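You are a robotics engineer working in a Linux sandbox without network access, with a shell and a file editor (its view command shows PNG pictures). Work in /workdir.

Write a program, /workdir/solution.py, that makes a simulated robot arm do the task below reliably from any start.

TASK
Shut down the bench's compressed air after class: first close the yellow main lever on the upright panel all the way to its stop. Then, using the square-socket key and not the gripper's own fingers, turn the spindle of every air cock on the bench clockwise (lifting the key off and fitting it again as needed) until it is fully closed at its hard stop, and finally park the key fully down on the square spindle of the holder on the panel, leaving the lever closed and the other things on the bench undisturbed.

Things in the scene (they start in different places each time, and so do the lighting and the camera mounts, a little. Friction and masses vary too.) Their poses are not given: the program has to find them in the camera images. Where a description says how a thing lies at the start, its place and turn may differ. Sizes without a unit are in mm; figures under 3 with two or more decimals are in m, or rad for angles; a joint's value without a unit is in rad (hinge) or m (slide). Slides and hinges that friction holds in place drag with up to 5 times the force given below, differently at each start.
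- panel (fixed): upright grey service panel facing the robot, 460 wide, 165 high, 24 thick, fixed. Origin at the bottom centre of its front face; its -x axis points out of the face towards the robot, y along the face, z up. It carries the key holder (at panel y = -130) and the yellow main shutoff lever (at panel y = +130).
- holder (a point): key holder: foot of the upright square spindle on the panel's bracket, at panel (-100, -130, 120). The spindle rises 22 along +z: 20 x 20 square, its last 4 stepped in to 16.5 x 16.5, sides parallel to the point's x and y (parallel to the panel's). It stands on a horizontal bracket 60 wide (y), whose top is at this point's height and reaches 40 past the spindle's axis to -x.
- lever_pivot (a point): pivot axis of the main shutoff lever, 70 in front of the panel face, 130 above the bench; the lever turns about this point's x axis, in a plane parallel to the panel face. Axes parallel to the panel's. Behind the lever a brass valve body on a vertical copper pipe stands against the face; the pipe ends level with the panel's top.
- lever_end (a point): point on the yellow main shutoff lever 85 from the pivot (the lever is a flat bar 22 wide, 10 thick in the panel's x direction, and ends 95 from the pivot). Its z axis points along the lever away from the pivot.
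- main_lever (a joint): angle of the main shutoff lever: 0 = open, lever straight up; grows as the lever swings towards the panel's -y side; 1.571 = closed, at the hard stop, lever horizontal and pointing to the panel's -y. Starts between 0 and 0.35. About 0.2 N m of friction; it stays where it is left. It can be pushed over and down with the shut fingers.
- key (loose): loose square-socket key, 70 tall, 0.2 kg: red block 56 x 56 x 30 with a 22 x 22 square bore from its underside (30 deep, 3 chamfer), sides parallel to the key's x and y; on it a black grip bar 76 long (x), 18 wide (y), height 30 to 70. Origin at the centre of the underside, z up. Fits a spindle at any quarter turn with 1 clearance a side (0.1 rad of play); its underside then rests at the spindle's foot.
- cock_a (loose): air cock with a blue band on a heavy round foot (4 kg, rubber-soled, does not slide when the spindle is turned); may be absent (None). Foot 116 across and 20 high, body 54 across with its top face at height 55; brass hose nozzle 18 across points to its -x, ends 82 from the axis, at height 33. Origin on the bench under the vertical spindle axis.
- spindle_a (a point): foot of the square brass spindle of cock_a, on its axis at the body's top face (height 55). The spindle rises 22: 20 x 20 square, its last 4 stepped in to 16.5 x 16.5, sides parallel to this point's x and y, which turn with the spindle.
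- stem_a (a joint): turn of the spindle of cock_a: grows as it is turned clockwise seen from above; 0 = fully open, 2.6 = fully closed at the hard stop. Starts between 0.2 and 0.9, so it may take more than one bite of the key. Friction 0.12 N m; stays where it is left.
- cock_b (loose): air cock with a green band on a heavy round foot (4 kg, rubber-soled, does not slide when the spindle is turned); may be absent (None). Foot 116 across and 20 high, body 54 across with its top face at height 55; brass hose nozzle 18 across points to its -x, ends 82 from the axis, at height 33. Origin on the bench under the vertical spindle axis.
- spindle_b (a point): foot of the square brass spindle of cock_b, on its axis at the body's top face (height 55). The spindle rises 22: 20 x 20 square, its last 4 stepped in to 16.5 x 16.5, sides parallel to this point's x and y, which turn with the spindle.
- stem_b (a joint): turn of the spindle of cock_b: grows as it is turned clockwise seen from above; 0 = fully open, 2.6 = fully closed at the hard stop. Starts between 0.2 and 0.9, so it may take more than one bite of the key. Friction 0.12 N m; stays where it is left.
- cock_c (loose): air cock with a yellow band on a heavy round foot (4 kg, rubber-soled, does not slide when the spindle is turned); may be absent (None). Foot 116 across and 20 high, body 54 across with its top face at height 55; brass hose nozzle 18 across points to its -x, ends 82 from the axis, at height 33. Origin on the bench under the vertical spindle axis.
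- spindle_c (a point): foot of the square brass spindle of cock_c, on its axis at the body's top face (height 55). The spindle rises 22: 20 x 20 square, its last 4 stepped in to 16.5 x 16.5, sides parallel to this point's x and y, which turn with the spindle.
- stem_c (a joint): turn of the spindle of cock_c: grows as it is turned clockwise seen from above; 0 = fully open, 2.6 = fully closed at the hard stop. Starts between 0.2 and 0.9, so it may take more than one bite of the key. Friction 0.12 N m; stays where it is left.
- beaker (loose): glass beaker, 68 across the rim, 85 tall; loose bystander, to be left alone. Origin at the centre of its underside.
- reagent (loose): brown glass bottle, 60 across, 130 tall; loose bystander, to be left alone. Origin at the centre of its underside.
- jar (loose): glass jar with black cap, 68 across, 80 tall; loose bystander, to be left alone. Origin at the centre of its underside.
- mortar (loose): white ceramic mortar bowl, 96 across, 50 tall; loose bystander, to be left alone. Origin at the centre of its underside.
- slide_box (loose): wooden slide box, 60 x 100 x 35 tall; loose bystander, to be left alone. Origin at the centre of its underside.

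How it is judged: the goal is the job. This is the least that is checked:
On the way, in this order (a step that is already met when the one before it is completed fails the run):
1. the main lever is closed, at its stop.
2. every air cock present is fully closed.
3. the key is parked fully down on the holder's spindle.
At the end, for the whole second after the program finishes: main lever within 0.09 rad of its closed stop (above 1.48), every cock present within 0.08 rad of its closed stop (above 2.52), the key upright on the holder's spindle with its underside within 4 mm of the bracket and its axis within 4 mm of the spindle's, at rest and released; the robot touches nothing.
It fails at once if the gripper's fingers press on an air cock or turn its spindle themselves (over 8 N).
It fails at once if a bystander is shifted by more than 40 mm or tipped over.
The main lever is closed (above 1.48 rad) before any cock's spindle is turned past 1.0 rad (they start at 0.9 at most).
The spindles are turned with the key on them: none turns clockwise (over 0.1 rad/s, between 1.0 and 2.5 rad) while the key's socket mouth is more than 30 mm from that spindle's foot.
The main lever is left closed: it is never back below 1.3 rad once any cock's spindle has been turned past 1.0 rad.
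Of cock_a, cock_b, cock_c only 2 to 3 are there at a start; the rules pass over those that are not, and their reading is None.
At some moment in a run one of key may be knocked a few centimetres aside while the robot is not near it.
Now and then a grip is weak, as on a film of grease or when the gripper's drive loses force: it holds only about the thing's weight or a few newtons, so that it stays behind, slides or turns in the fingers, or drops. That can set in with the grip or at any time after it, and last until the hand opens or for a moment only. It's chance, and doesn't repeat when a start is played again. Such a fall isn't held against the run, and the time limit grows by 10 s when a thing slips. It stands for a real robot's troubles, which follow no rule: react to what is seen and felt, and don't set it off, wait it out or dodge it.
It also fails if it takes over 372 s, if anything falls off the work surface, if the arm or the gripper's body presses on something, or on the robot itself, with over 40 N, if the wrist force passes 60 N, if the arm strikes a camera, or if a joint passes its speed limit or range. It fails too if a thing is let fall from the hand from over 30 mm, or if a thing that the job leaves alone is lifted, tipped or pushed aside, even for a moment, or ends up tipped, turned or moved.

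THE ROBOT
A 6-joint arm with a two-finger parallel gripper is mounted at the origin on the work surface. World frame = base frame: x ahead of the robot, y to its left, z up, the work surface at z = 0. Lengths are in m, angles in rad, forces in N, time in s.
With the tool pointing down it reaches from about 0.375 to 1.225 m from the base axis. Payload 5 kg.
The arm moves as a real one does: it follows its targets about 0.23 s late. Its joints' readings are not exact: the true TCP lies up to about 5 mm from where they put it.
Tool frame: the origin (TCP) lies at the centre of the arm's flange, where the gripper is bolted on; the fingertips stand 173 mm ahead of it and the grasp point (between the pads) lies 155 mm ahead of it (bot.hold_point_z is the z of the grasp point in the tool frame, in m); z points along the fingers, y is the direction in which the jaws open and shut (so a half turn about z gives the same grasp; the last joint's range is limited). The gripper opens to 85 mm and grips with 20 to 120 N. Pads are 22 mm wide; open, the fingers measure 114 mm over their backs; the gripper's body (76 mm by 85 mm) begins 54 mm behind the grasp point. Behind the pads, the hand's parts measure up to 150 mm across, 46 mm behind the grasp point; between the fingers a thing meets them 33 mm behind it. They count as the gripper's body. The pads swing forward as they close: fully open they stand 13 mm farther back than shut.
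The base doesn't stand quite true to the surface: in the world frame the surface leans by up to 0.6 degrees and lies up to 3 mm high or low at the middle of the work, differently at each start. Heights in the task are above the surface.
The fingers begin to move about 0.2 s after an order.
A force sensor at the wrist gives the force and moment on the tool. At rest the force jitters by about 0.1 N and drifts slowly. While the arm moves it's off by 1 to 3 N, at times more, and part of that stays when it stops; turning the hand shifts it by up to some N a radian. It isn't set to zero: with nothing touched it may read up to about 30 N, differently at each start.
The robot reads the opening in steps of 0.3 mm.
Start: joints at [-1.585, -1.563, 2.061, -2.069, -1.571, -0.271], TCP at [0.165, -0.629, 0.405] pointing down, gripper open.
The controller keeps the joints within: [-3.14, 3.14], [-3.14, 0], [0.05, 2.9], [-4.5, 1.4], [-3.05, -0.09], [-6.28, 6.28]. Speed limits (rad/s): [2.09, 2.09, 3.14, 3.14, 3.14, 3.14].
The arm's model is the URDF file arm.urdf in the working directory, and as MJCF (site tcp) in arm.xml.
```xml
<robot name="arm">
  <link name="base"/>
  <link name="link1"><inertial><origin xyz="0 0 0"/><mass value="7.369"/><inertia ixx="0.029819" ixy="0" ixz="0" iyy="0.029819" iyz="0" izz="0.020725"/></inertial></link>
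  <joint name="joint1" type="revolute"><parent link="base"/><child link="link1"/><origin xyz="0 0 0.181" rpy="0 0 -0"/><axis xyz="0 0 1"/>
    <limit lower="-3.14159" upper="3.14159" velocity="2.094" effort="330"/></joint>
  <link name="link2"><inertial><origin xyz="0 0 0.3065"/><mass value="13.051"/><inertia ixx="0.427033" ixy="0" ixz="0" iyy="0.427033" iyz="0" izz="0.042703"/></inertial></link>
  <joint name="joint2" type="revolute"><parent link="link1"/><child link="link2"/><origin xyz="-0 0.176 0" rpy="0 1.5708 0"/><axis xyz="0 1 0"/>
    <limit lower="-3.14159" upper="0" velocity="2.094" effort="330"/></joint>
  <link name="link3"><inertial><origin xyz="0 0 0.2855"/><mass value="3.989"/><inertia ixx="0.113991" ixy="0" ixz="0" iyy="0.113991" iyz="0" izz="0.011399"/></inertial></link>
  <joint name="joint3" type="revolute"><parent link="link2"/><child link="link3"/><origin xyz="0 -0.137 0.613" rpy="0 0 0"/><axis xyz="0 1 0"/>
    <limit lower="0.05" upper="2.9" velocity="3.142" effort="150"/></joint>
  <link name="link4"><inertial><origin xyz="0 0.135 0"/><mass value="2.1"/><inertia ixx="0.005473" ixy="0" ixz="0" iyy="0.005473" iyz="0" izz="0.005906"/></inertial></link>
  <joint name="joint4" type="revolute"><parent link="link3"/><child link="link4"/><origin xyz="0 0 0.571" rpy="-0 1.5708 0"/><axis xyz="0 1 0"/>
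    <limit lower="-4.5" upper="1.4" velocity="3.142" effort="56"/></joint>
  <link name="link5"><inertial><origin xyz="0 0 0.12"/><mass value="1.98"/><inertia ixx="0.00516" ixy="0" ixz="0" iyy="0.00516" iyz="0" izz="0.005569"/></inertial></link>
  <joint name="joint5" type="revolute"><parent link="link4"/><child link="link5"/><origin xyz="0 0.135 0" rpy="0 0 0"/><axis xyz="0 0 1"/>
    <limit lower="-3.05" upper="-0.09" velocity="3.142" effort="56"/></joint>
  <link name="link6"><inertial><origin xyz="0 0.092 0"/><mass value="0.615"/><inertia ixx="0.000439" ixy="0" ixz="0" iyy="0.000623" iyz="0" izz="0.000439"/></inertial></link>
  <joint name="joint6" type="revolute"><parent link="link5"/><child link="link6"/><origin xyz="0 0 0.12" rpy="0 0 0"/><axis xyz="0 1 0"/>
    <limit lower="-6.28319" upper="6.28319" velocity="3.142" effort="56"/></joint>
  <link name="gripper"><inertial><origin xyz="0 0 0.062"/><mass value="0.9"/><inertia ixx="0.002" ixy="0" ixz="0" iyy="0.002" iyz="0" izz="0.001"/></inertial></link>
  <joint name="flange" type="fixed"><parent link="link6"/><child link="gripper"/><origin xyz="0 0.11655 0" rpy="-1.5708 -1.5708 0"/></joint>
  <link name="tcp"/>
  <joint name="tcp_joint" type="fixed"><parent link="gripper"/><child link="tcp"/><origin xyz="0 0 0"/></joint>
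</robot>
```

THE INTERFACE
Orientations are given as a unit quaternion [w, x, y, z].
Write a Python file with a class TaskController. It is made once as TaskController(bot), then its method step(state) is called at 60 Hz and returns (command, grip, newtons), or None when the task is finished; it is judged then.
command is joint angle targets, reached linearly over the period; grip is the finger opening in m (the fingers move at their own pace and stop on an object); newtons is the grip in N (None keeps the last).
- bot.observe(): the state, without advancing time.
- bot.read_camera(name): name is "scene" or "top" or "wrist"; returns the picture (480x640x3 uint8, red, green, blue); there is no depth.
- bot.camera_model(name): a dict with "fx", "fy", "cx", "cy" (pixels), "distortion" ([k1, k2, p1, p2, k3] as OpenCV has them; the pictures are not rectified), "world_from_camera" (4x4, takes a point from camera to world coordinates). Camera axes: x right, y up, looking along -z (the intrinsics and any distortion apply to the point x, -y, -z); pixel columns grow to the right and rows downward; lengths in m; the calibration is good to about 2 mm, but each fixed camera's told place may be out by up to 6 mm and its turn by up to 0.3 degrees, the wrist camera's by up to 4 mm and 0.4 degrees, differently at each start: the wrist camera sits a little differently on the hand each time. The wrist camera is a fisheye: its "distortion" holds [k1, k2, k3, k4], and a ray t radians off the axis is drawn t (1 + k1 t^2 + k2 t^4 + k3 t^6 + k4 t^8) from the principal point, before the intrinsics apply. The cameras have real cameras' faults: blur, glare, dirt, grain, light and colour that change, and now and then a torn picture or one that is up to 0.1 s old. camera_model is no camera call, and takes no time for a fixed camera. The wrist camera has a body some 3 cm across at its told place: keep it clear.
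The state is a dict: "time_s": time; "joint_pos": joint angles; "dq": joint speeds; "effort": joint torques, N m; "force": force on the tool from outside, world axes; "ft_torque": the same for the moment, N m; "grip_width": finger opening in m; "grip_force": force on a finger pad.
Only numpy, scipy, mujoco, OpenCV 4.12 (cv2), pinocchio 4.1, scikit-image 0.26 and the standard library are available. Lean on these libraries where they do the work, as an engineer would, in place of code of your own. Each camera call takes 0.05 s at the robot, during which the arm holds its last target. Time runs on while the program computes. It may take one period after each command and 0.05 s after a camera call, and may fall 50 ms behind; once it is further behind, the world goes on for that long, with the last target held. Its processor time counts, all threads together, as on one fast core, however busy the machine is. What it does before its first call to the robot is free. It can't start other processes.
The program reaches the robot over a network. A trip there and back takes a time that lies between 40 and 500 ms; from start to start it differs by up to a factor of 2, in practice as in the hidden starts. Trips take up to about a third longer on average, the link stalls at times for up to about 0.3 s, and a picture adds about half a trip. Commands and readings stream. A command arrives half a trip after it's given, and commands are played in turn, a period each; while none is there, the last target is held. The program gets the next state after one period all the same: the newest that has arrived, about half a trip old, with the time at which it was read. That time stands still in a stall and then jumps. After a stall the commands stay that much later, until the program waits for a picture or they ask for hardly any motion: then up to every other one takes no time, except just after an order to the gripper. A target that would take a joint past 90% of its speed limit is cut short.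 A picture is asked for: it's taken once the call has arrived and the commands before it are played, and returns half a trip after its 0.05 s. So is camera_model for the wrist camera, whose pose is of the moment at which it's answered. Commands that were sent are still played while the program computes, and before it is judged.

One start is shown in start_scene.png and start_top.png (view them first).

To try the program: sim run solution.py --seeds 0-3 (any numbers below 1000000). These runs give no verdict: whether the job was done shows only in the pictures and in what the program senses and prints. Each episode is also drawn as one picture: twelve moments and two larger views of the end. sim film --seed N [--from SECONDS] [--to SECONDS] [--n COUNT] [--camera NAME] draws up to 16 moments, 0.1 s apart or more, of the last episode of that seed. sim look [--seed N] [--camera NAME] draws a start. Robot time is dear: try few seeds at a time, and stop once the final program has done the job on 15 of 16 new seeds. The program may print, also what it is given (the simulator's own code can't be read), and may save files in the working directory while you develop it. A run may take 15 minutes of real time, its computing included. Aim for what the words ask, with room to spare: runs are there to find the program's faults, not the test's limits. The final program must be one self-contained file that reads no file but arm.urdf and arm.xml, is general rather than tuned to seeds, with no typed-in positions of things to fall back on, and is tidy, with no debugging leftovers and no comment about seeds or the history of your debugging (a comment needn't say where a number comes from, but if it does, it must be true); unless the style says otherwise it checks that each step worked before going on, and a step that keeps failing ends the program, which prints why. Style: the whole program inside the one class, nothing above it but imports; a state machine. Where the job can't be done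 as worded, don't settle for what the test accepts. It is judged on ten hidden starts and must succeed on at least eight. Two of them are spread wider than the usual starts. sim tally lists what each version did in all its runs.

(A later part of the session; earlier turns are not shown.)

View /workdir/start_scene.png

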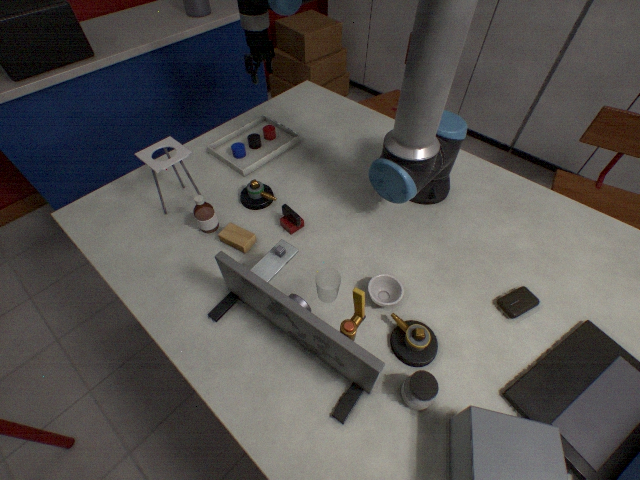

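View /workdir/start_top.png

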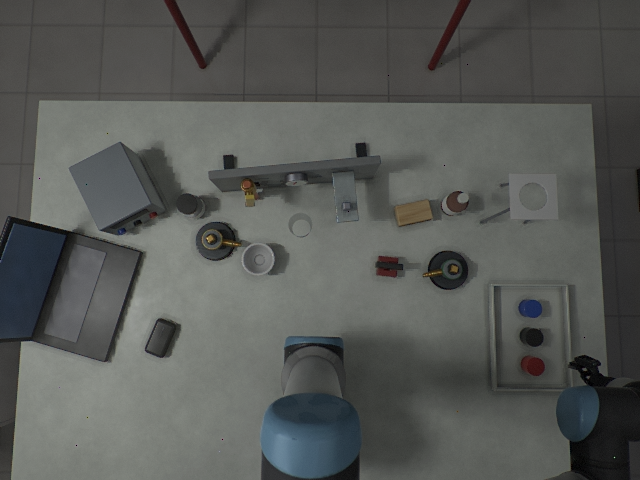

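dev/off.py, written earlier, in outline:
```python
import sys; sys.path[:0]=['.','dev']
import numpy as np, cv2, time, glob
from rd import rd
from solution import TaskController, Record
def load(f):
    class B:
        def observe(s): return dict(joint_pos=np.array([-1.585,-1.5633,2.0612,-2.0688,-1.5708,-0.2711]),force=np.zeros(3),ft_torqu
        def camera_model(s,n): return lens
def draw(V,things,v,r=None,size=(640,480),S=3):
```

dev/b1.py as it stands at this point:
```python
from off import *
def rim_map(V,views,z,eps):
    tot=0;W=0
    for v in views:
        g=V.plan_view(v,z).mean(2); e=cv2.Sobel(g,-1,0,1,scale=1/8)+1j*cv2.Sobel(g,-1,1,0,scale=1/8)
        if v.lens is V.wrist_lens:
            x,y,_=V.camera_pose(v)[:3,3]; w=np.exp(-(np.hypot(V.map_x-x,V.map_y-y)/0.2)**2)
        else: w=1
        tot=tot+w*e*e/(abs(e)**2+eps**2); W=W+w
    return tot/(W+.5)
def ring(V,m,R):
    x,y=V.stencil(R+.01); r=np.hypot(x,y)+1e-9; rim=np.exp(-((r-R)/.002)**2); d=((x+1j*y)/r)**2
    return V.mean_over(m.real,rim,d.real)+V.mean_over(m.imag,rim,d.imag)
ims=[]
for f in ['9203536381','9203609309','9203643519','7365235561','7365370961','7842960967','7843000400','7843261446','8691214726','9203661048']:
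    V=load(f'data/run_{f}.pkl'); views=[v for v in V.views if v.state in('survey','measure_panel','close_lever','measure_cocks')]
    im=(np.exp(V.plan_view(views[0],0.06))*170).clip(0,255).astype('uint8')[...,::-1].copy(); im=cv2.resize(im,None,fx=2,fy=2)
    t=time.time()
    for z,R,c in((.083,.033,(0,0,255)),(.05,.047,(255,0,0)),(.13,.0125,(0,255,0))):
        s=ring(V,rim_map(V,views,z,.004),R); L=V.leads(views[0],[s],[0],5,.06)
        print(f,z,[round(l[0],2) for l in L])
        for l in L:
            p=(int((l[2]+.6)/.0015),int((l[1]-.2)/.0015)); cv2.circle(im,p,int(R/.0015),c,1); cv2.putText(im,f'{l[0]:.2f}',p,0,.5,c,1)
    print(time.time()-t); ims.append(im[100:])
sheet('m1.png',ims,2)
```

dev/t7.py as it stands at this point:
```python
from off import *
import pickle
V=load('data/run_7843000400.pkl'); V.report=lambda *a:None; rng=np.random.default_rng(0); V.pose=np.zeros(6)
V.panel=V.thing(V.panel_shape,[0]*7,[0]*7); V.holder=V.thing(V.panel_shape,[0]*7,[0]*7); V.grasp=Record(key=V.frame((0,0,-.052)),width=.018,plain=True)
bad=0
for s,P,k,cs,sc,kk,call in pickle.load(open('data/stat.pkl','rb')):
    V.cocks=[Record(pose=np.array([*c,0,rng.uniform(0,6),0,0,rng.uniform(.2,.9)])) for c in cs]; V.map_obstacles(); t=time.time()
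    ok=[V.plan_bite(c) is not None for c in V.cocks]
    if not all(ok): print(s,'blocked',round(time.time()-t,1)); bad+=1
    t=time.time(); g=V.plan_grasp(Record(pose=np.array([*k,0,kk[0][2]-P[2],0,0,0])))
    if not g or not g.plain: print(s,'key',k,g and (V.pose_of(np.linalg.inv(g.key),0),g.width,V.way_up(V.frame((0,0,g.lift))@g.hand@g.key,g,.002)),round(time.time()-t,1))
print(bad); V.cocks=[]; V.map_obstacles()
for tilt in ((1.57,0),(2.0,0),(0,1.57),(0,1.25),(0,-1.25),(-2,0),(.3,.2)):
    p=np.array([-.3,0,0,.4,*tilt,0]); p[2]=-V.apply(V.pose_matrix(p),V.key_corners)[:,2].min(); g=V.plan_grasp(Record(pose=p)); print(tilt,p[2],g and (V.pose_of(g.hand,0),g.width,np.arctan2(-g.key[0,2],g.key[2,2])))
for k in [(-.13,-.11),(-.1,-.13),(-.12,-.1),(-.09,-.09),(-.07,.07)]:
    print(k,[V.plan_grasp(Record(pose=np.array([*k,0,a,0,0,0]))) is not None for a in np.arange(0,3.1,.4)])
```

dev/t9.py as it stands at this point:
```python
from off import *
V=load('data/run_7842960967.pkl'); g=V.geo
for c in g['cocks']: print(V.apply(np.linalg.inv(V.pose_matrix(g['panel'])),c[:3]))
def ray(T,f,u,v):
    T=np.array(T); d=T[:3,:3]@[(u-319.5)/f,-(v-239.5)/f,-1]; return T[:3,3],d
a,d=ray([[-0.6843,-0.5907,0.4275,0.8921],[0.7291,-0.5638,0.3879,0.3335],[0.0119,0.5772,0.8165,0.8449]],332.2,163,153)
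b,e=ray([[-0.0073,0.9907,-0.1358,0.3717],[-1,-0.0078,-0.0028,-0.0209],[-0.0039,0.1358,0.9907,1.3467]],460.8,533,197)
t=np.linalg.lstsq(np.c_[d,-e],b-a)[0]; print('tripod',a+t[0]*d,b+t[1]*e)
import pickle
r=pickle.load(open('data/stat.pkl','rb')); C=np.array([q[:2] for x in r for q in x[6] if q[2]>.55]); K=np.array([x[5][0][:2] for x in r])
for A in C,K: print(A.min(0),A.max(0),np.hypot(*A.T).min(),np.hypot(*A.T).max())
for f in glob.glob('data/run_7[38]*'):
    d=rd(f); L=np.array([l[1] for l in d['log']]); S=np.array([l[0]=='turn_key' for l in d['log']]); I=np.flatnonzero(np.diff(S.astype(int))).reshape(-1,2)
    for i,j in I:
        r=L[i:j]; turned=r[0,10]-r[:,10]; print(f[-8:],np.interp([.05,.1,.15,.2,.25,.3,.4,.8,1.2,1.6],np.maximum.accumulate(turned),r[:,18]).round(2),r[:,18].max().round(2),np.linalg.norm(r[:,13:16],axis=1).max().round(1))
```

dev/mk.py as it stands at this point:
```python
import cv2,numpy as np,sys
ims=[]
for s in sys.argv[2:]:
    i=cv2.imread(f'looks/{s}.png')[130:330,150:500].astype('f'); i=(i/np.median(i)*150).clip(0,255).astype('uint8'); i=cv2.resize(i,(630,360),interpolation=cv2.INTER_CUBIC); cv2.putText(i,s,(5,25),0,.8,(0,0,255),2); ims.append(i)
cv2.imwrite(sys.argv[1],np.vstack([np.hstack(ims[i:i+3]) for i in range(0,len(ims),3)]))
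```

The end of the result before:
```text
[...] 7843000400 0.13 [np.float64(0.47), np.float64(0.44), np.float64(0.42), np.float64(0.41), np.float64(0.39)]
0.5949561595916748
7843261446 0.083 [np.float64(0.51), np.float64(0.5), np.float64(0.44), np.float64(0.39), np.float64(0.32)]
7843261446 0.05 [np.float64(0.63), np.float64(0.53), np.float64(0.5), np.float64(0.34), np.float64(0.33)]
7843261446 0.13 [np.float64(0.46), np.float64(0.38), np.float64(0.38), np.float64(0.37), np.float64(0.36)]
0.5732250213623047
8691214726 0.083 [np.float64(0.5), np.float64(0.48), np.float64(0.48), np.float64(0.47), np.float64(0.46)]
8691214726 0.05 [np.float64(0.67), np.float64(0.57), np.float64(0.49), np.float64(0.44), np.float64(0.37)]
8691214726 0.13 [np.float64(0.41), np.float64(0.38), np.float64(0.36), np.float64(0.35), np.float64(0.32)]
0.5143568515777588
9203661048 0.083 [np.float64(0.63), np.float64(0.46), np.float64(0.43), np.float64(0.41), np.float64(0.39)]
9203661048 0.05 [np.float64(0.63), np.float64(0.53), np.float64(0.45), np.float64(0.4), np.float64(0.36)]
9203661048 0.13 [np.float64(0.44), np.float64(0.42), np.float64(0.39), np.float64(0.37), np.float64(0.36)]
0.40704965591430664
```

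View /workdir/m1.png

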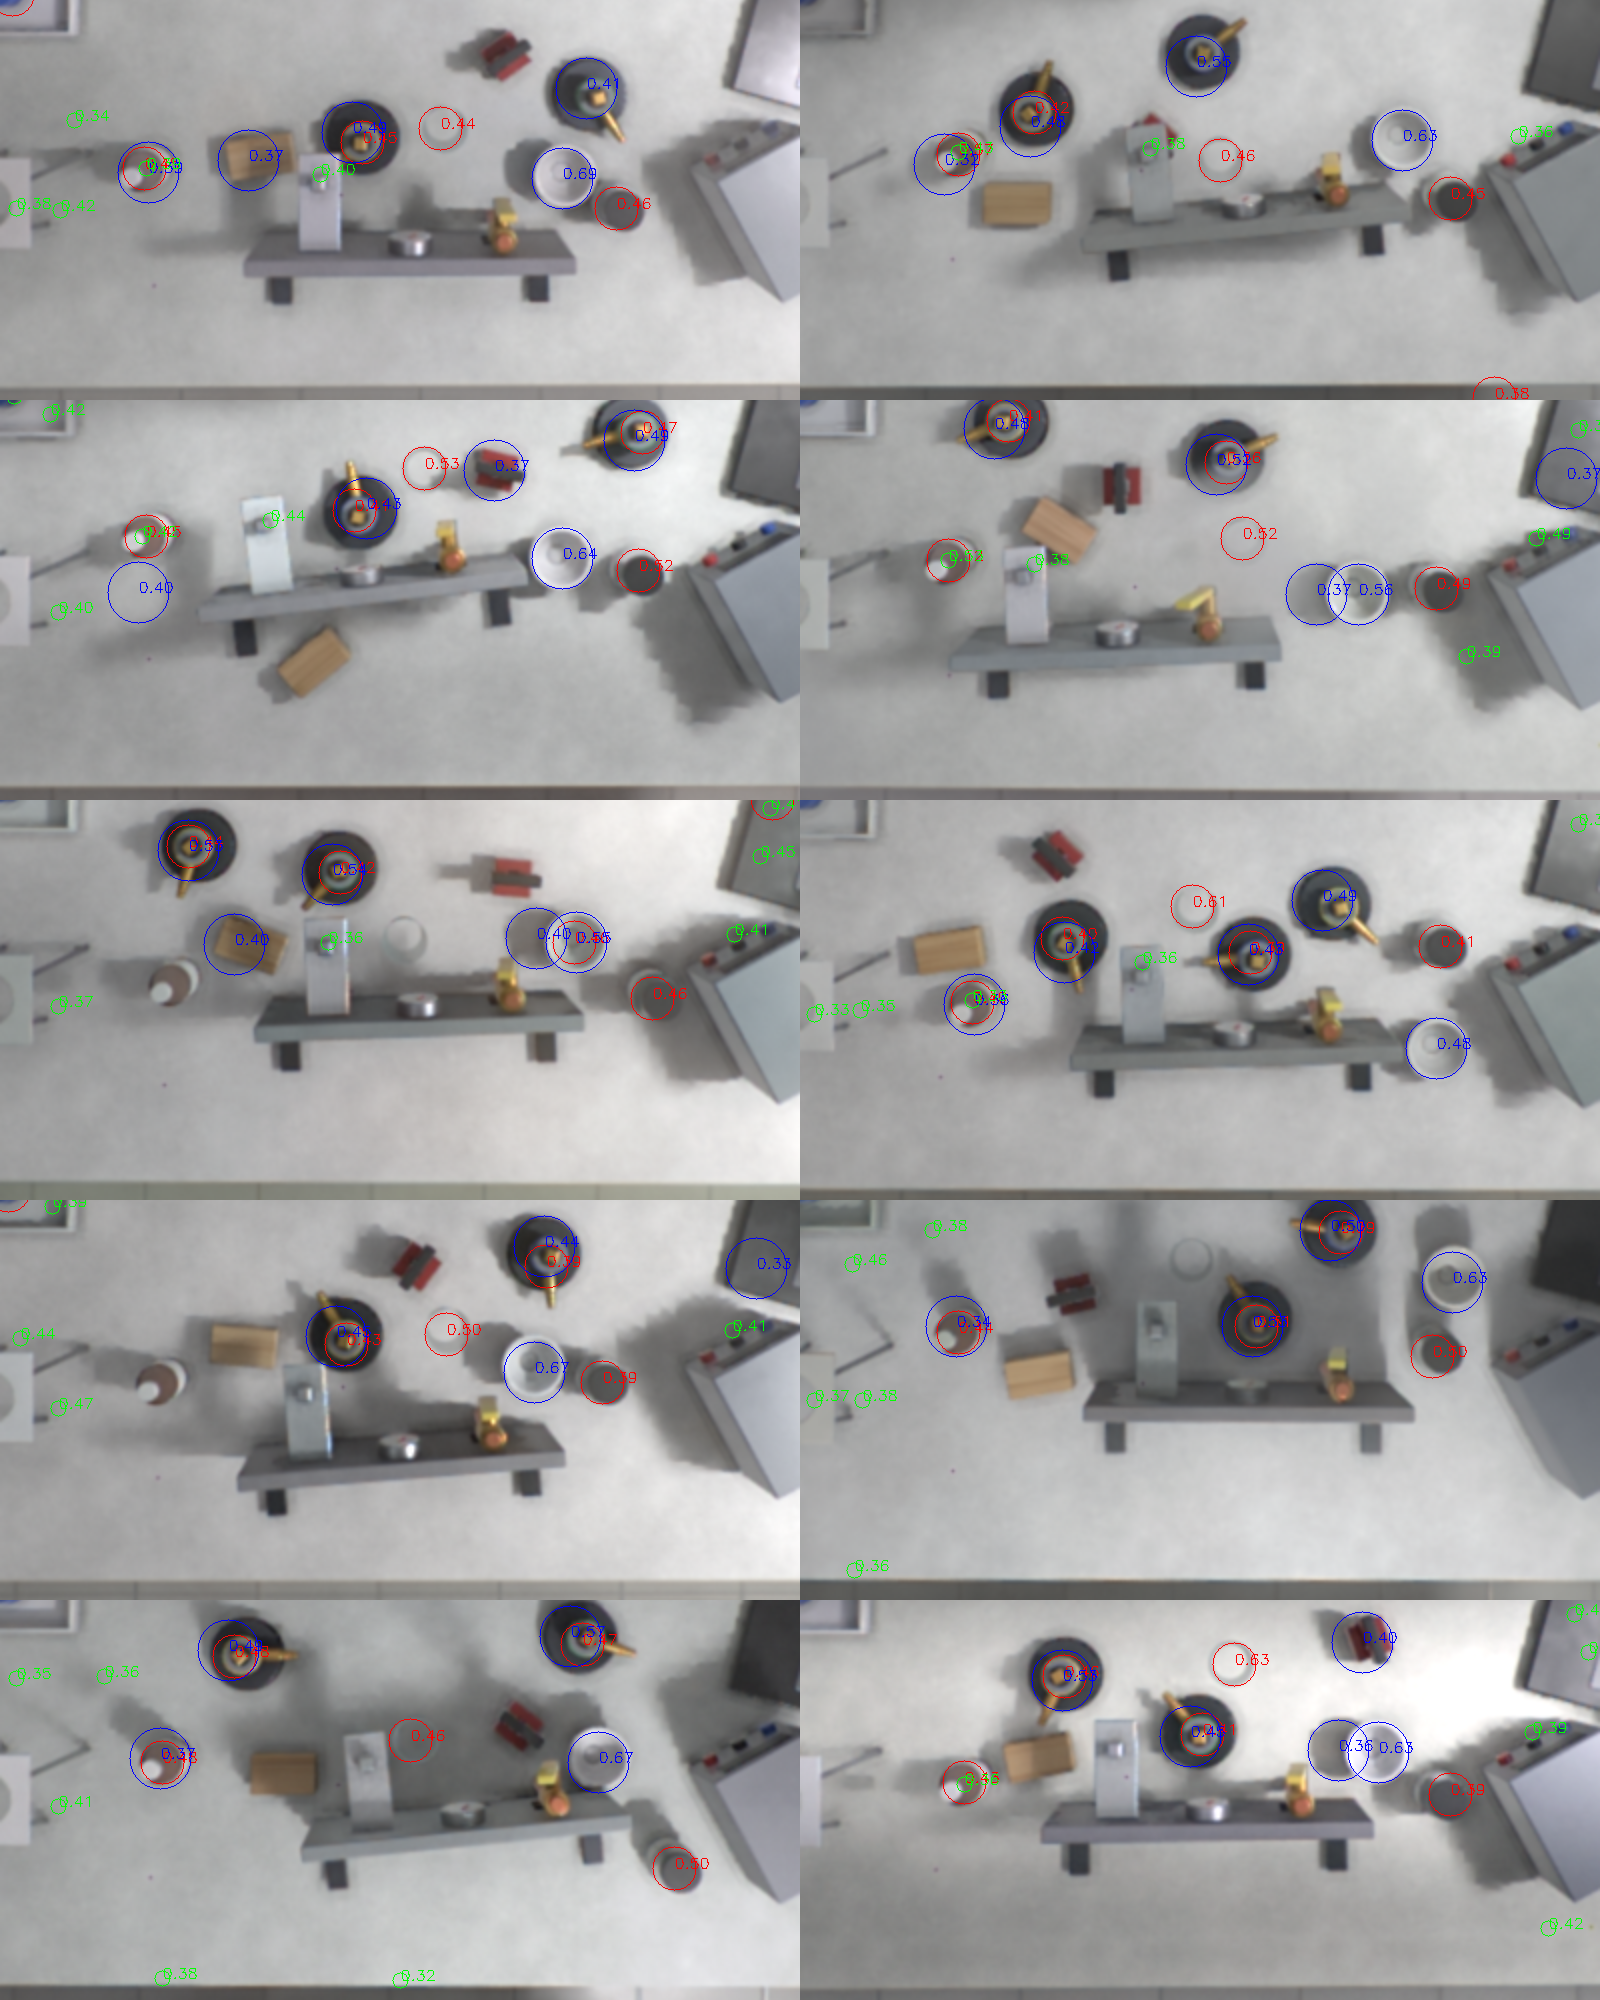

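```bash
cd /workdir && cat > dev/b2.py <<'E'
from off import *
exec(open('dev/b1.py').read().split('ims=[]')[0])
def rect(V,m,a,b):
    S=[];Y=np.arange(18)*np.pi/18
    for yaw in Y:
        x,y=np.abs(V.stencil(.065,yaw)); ends=(abs(x-a)<.002)&(y<b); sides=(abs(y-b)<.002)&(x<a)
        S.append(V.mean_over((m*np.exp(-2j*yaw)).real,ends|sides,1.0*ends-sides))
    return S,Y
ims=[]
for f in ['9203536381','9203609309','9203643519','7365235561','7365370961','7842960967','7843000400','7843261446','8691214726','9203661048']:
    V=load(f'data/run_{f}.pkl'); views=[v for v in V.views if v.state in('survey','measure_panel','close_lever','measure_cocks')]
    im=(np.exp(V.plan_view(views[0],0.06))*170).clip(0,255).astype('uint8')[...,::-1].copy(); im=cv2.resize(im,None,fx=2,fy=2)
    t=time.time(); free=np.all([np.hypot(V.map_x-c[0],V.map_y-c[1])>.085 for c in V.geo['cocks']],0)&(abs(V.map_y)<.46)&(V.map_x<.8)&(V.map_x>.3)
    for z,R,c in((.083,.033,(0,0,255)),(.05,.047,(255,0,0)),(.035,0,(0,160,0))):
        m=rim_map(V,views,z,.004)
        S,Y=([ring(V,m,R)],[0]) if R else rect(V,m,.05,.03)
        L=V.leads(views[0],[s*free for s in S],Y,6 if z>.06 else 2,.06)
        print(f,z,np.round([l[0] for l in L],2))
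        for l in L:
            p=(int((l[2]+.6)/.0015),int((l[1]-.2)/.0015)); cv2.circle(im,p,int((R or .01)/.0015),c,1); cv2.putText(im,f'{l[0]:.2f}',(p[0],p[1]+int((.08-z)*500)),0,.5,c,1)
    ims.append(im[80:400])
sheet('m1.png',ims,2)
E
python dev/b2.py
```

View /workdir/m1.png

```text
9203536381 0.083 [0.46 0.45 0.44 0.33 0.26 0.24]
9203536381 0.05 [0.69 0.39]
9203536381 0.035 [0.47 0.36]
9203609309 0.083 [0.57 0.46 0.45 0.3  0.25 0.24]
9203609309 0.05 [0.63 0.32]
9203609309 0.035 [0.61 0.42]
9203643519 0.083 [0.53 0.52 0.45 0.27 0.26 0.26]
9203643519 0.05 [0.64 0.4 ]
9203643519 0.035 [0.48 0.4 ]
7365235561 0.083 [0.52 0.52 0.49 0.31 0.27 0.25]
7365235561 0.05 [0.56 0.37]
7365235561 0.035 [0.53 0.36]
7365370961 0.083 [0.46 0.46 0.37 0.35 0.29 0.26]
7365370961 0.05 [0.55 0.4 ]
7365370961 0.035 [0.5  0.44]
7842960967 0.083 [0.61 0.41 0.4  0.27 0.26 0.23]
7842960967 0.05 [0.48 0.36]
7842960967 0.035 [0.57 0.35]
7843000400 0.083 [0.5  0.39 0.37 0.36 0.26 0.26]
7843000400 0.05 [0.67 0.31]
7843000400 0.035 [0.47 0.36]
7843261446 0.083 [0.5  0.44 0.31 0.31 0.3  0.29]
7843261446 0.05 [0.63 0.34]
7843261446 0.035 [0.47 0.36]
8691214726 0.083 [0.5  0.48 0.46 0.38 0.25 0.24]
8691214726 0.05 [0.67 0.37]
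8691214726 0.035 [0.47 0.38]
9203661048 0.083 [0.63 0.43 0.39 0.37 0.32 0.28]
9203661048 0.05 [0.63 0.4 ]
9203661048 0.035 [0.55 0.38]
```

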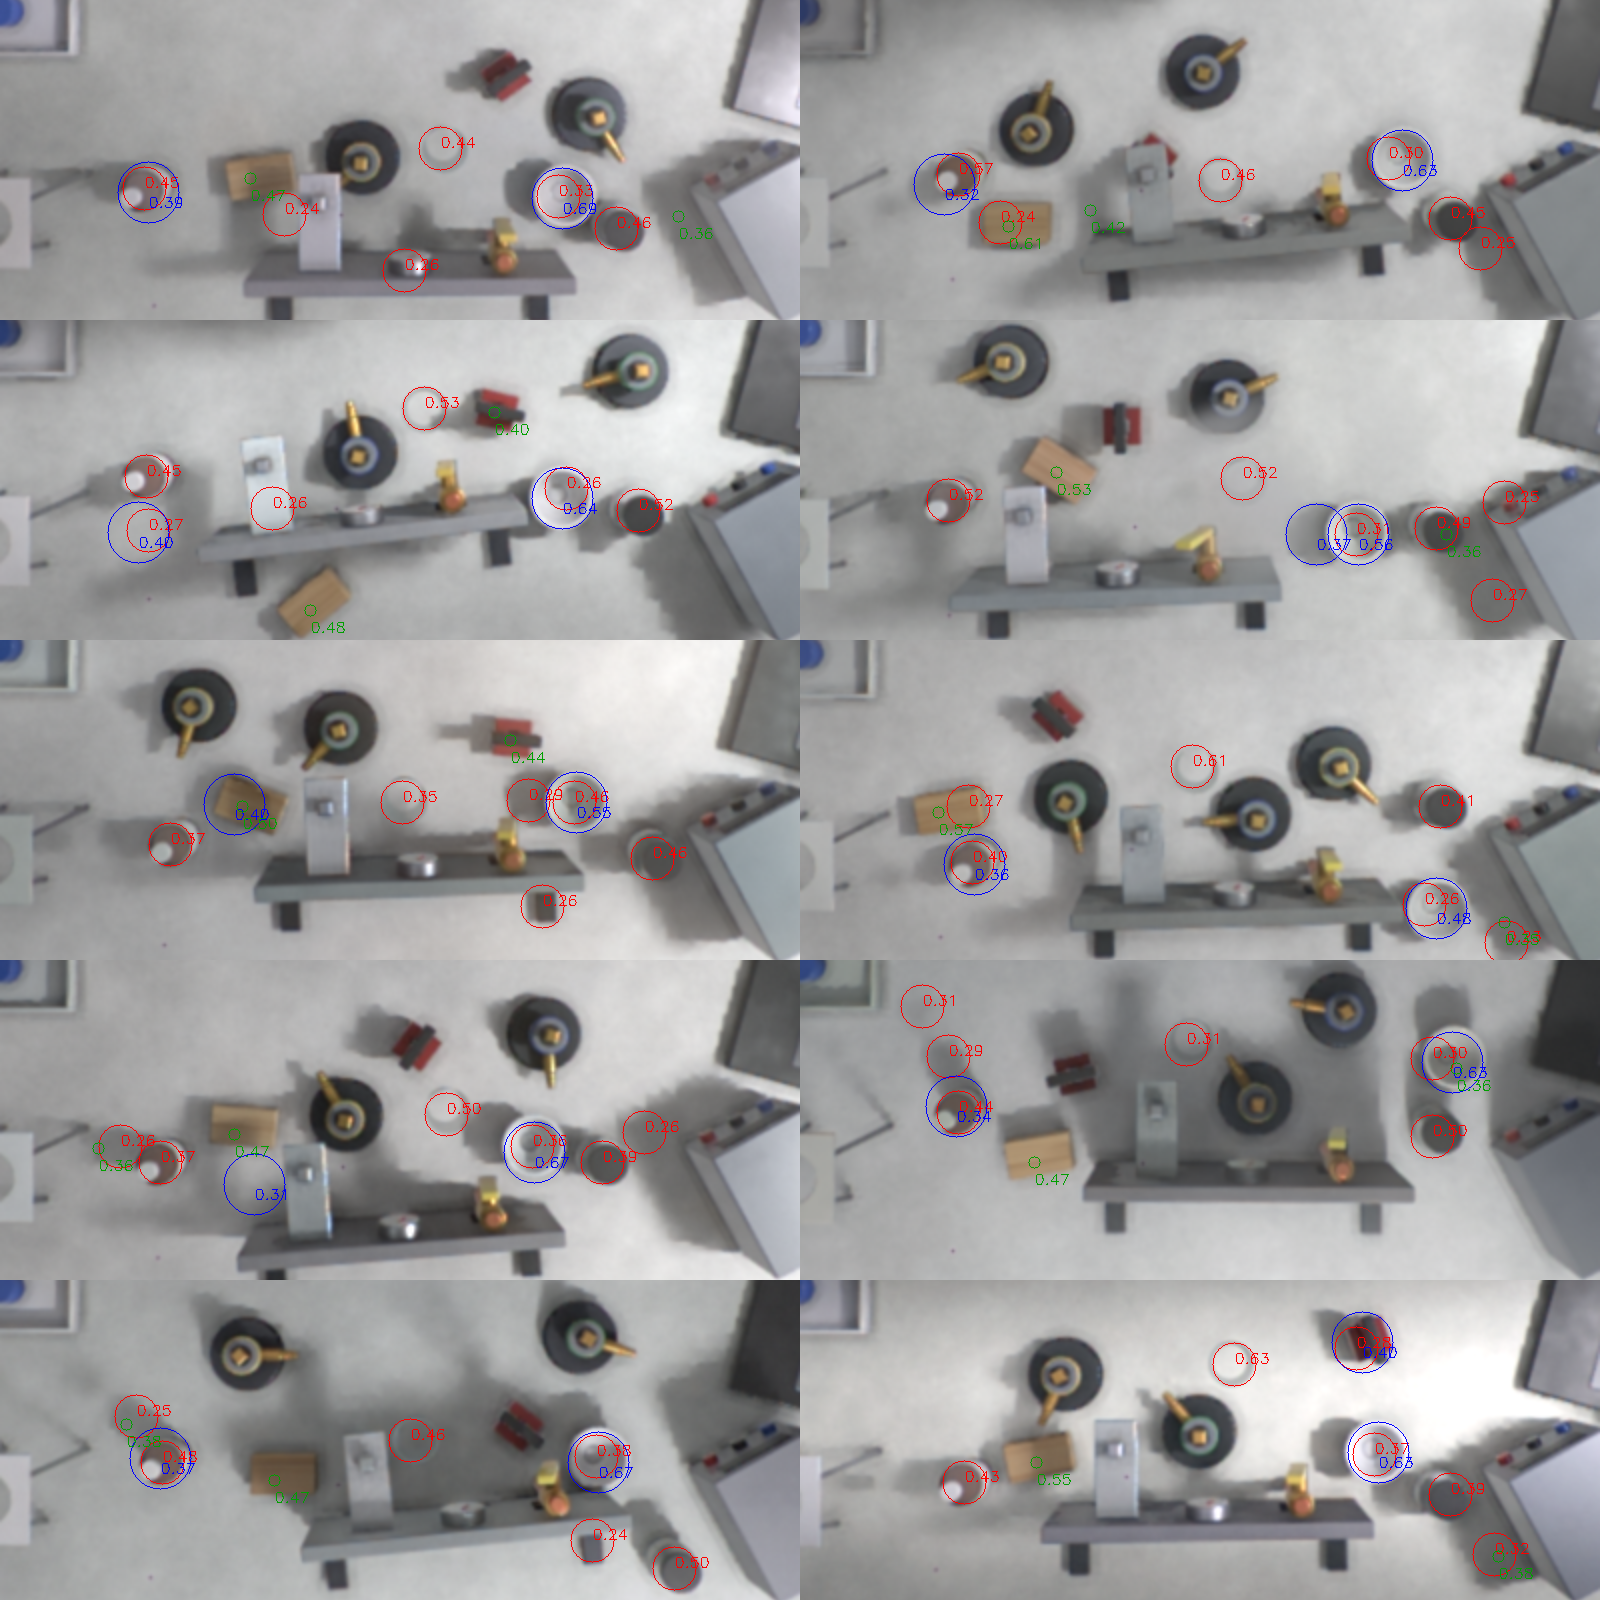

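```bash
cd /workdir && cat > dev/b3.py <<'E'
from off import *
import pickle
V=load('data/run_7843000400.pkl'); msgs=[]; V.report=lambda m,*a:msgs.append(m); rng=np.random.default_rng(0); V.pose=np.zeros(6)
V.panel=V.thing(V.panel_shape,[0]*7,[0]*7); V.holder=V.thing(V.panel_shape,[0]*7,[0]*7); V.grasp=Record(key=V.frame((0,0,-.052)),width=.018,plain=True)
ims=[]
for s,P,k,cs,sc,kk,call in pickle.load(open('data/stat.pkl','rb')):
    V.cocks=[Record(pose=np.array([*c,0,rng.uniform(0,6),0,0,rng.uniform(.2,.9)])) for c in cs]; V.map_obstacles()
    for c in V.cocks:
        msgs.clear(); b=V.plan_bite(c); m=float(msgs[-1].split()[-1]) if b else -1
        if m<.006 or not b.last:
            seat=V.seat_of(c); Y=np.arange(0,np.pi,.05)
            fit=np.mean([V.way_up(V.frame(seat+(0,0,.0245),(0,0,y)),V.grasp,.004) is not None and V.room(V.frame(seat+(0,0,.004),(0,0,y)),V.grasp,.02)>.002 for y in Y])*180
            print(s,c.pose[:2],m,b and b.last,'fit window deg',round(fit))
            if m<.002: ims.append(cv2.putText(cv2.resize(cv2.imread(f'looks/{s}.png')[130:330,170:470],(600,400)),str(s),(5,25),0,.8,(0,255,255),2))
sheet('m1.png',ims,3)
E
python dev/b3.py
```

View /workdir/m1.png

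```text
102 [-0.106   0.0364] 0.0025 False fit window deg 100
104 [-0.0877  0.0413] -1 None fit window deg 0
113 [-0.0974  0.0299] -1 None fit window deg 11
116 [-0.127   0.0244] 0.012 False fit window deg 180
118 [-0.1179  0.0726] 0.006 False fit window deg 180
122 [-0.12   0.039] 0.006 False fit window deg 180
125 [-0.1773 -0.1087] 0.0025 False fit window deg 111
128 [-0.0904  0.0018] 0.006 False fit window deg 134
133 [-0.0879 -0.0717] -1 None fit window deg 60
134 [-0.153 -0.096] -1 None fit window deg 0
145 [-0.1568 -0.0985] -1 None fit window deg 0
149 [-0.1132 -0.0669] -1 None fit window deg 77
154 [-0.1206  0.0025] 0.012 False fit window deg 180
163 [-0.144 -0.204] 0.006 False fit window deg 180
165 [-0.1155 -0.0556] 0.006 False fit window deg 180
167 [-0.1728 -0.0879] 0.0025 False fit window deg 129
168 [-0.1035  0.0545] -1 None fit window deg 66
169 [-0.1608 -0.0745] 0.0025 False fit window deg 129
170 [-0.1157  0.025 ] 0.006 False fit window deg 180
178 [-0.165 -0.096] 0.001 False fit window deg 97
180 [-0.1276  0.0126] 0.012 False fit window deg 180
182 [-0.15  -0.075] 0.0025 False fit window deg 111
189 [-0.18   -0.1455] 0.0025 False fit window deg 129
196 [-0.1654 -0.188 ] 0.004 False fit window deg 140
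197 [-0.1704 -0.0789] 0.004 False fit window deg 140
198 [-0.1107 -0.0123] 0.012 False fit window deg 180
```

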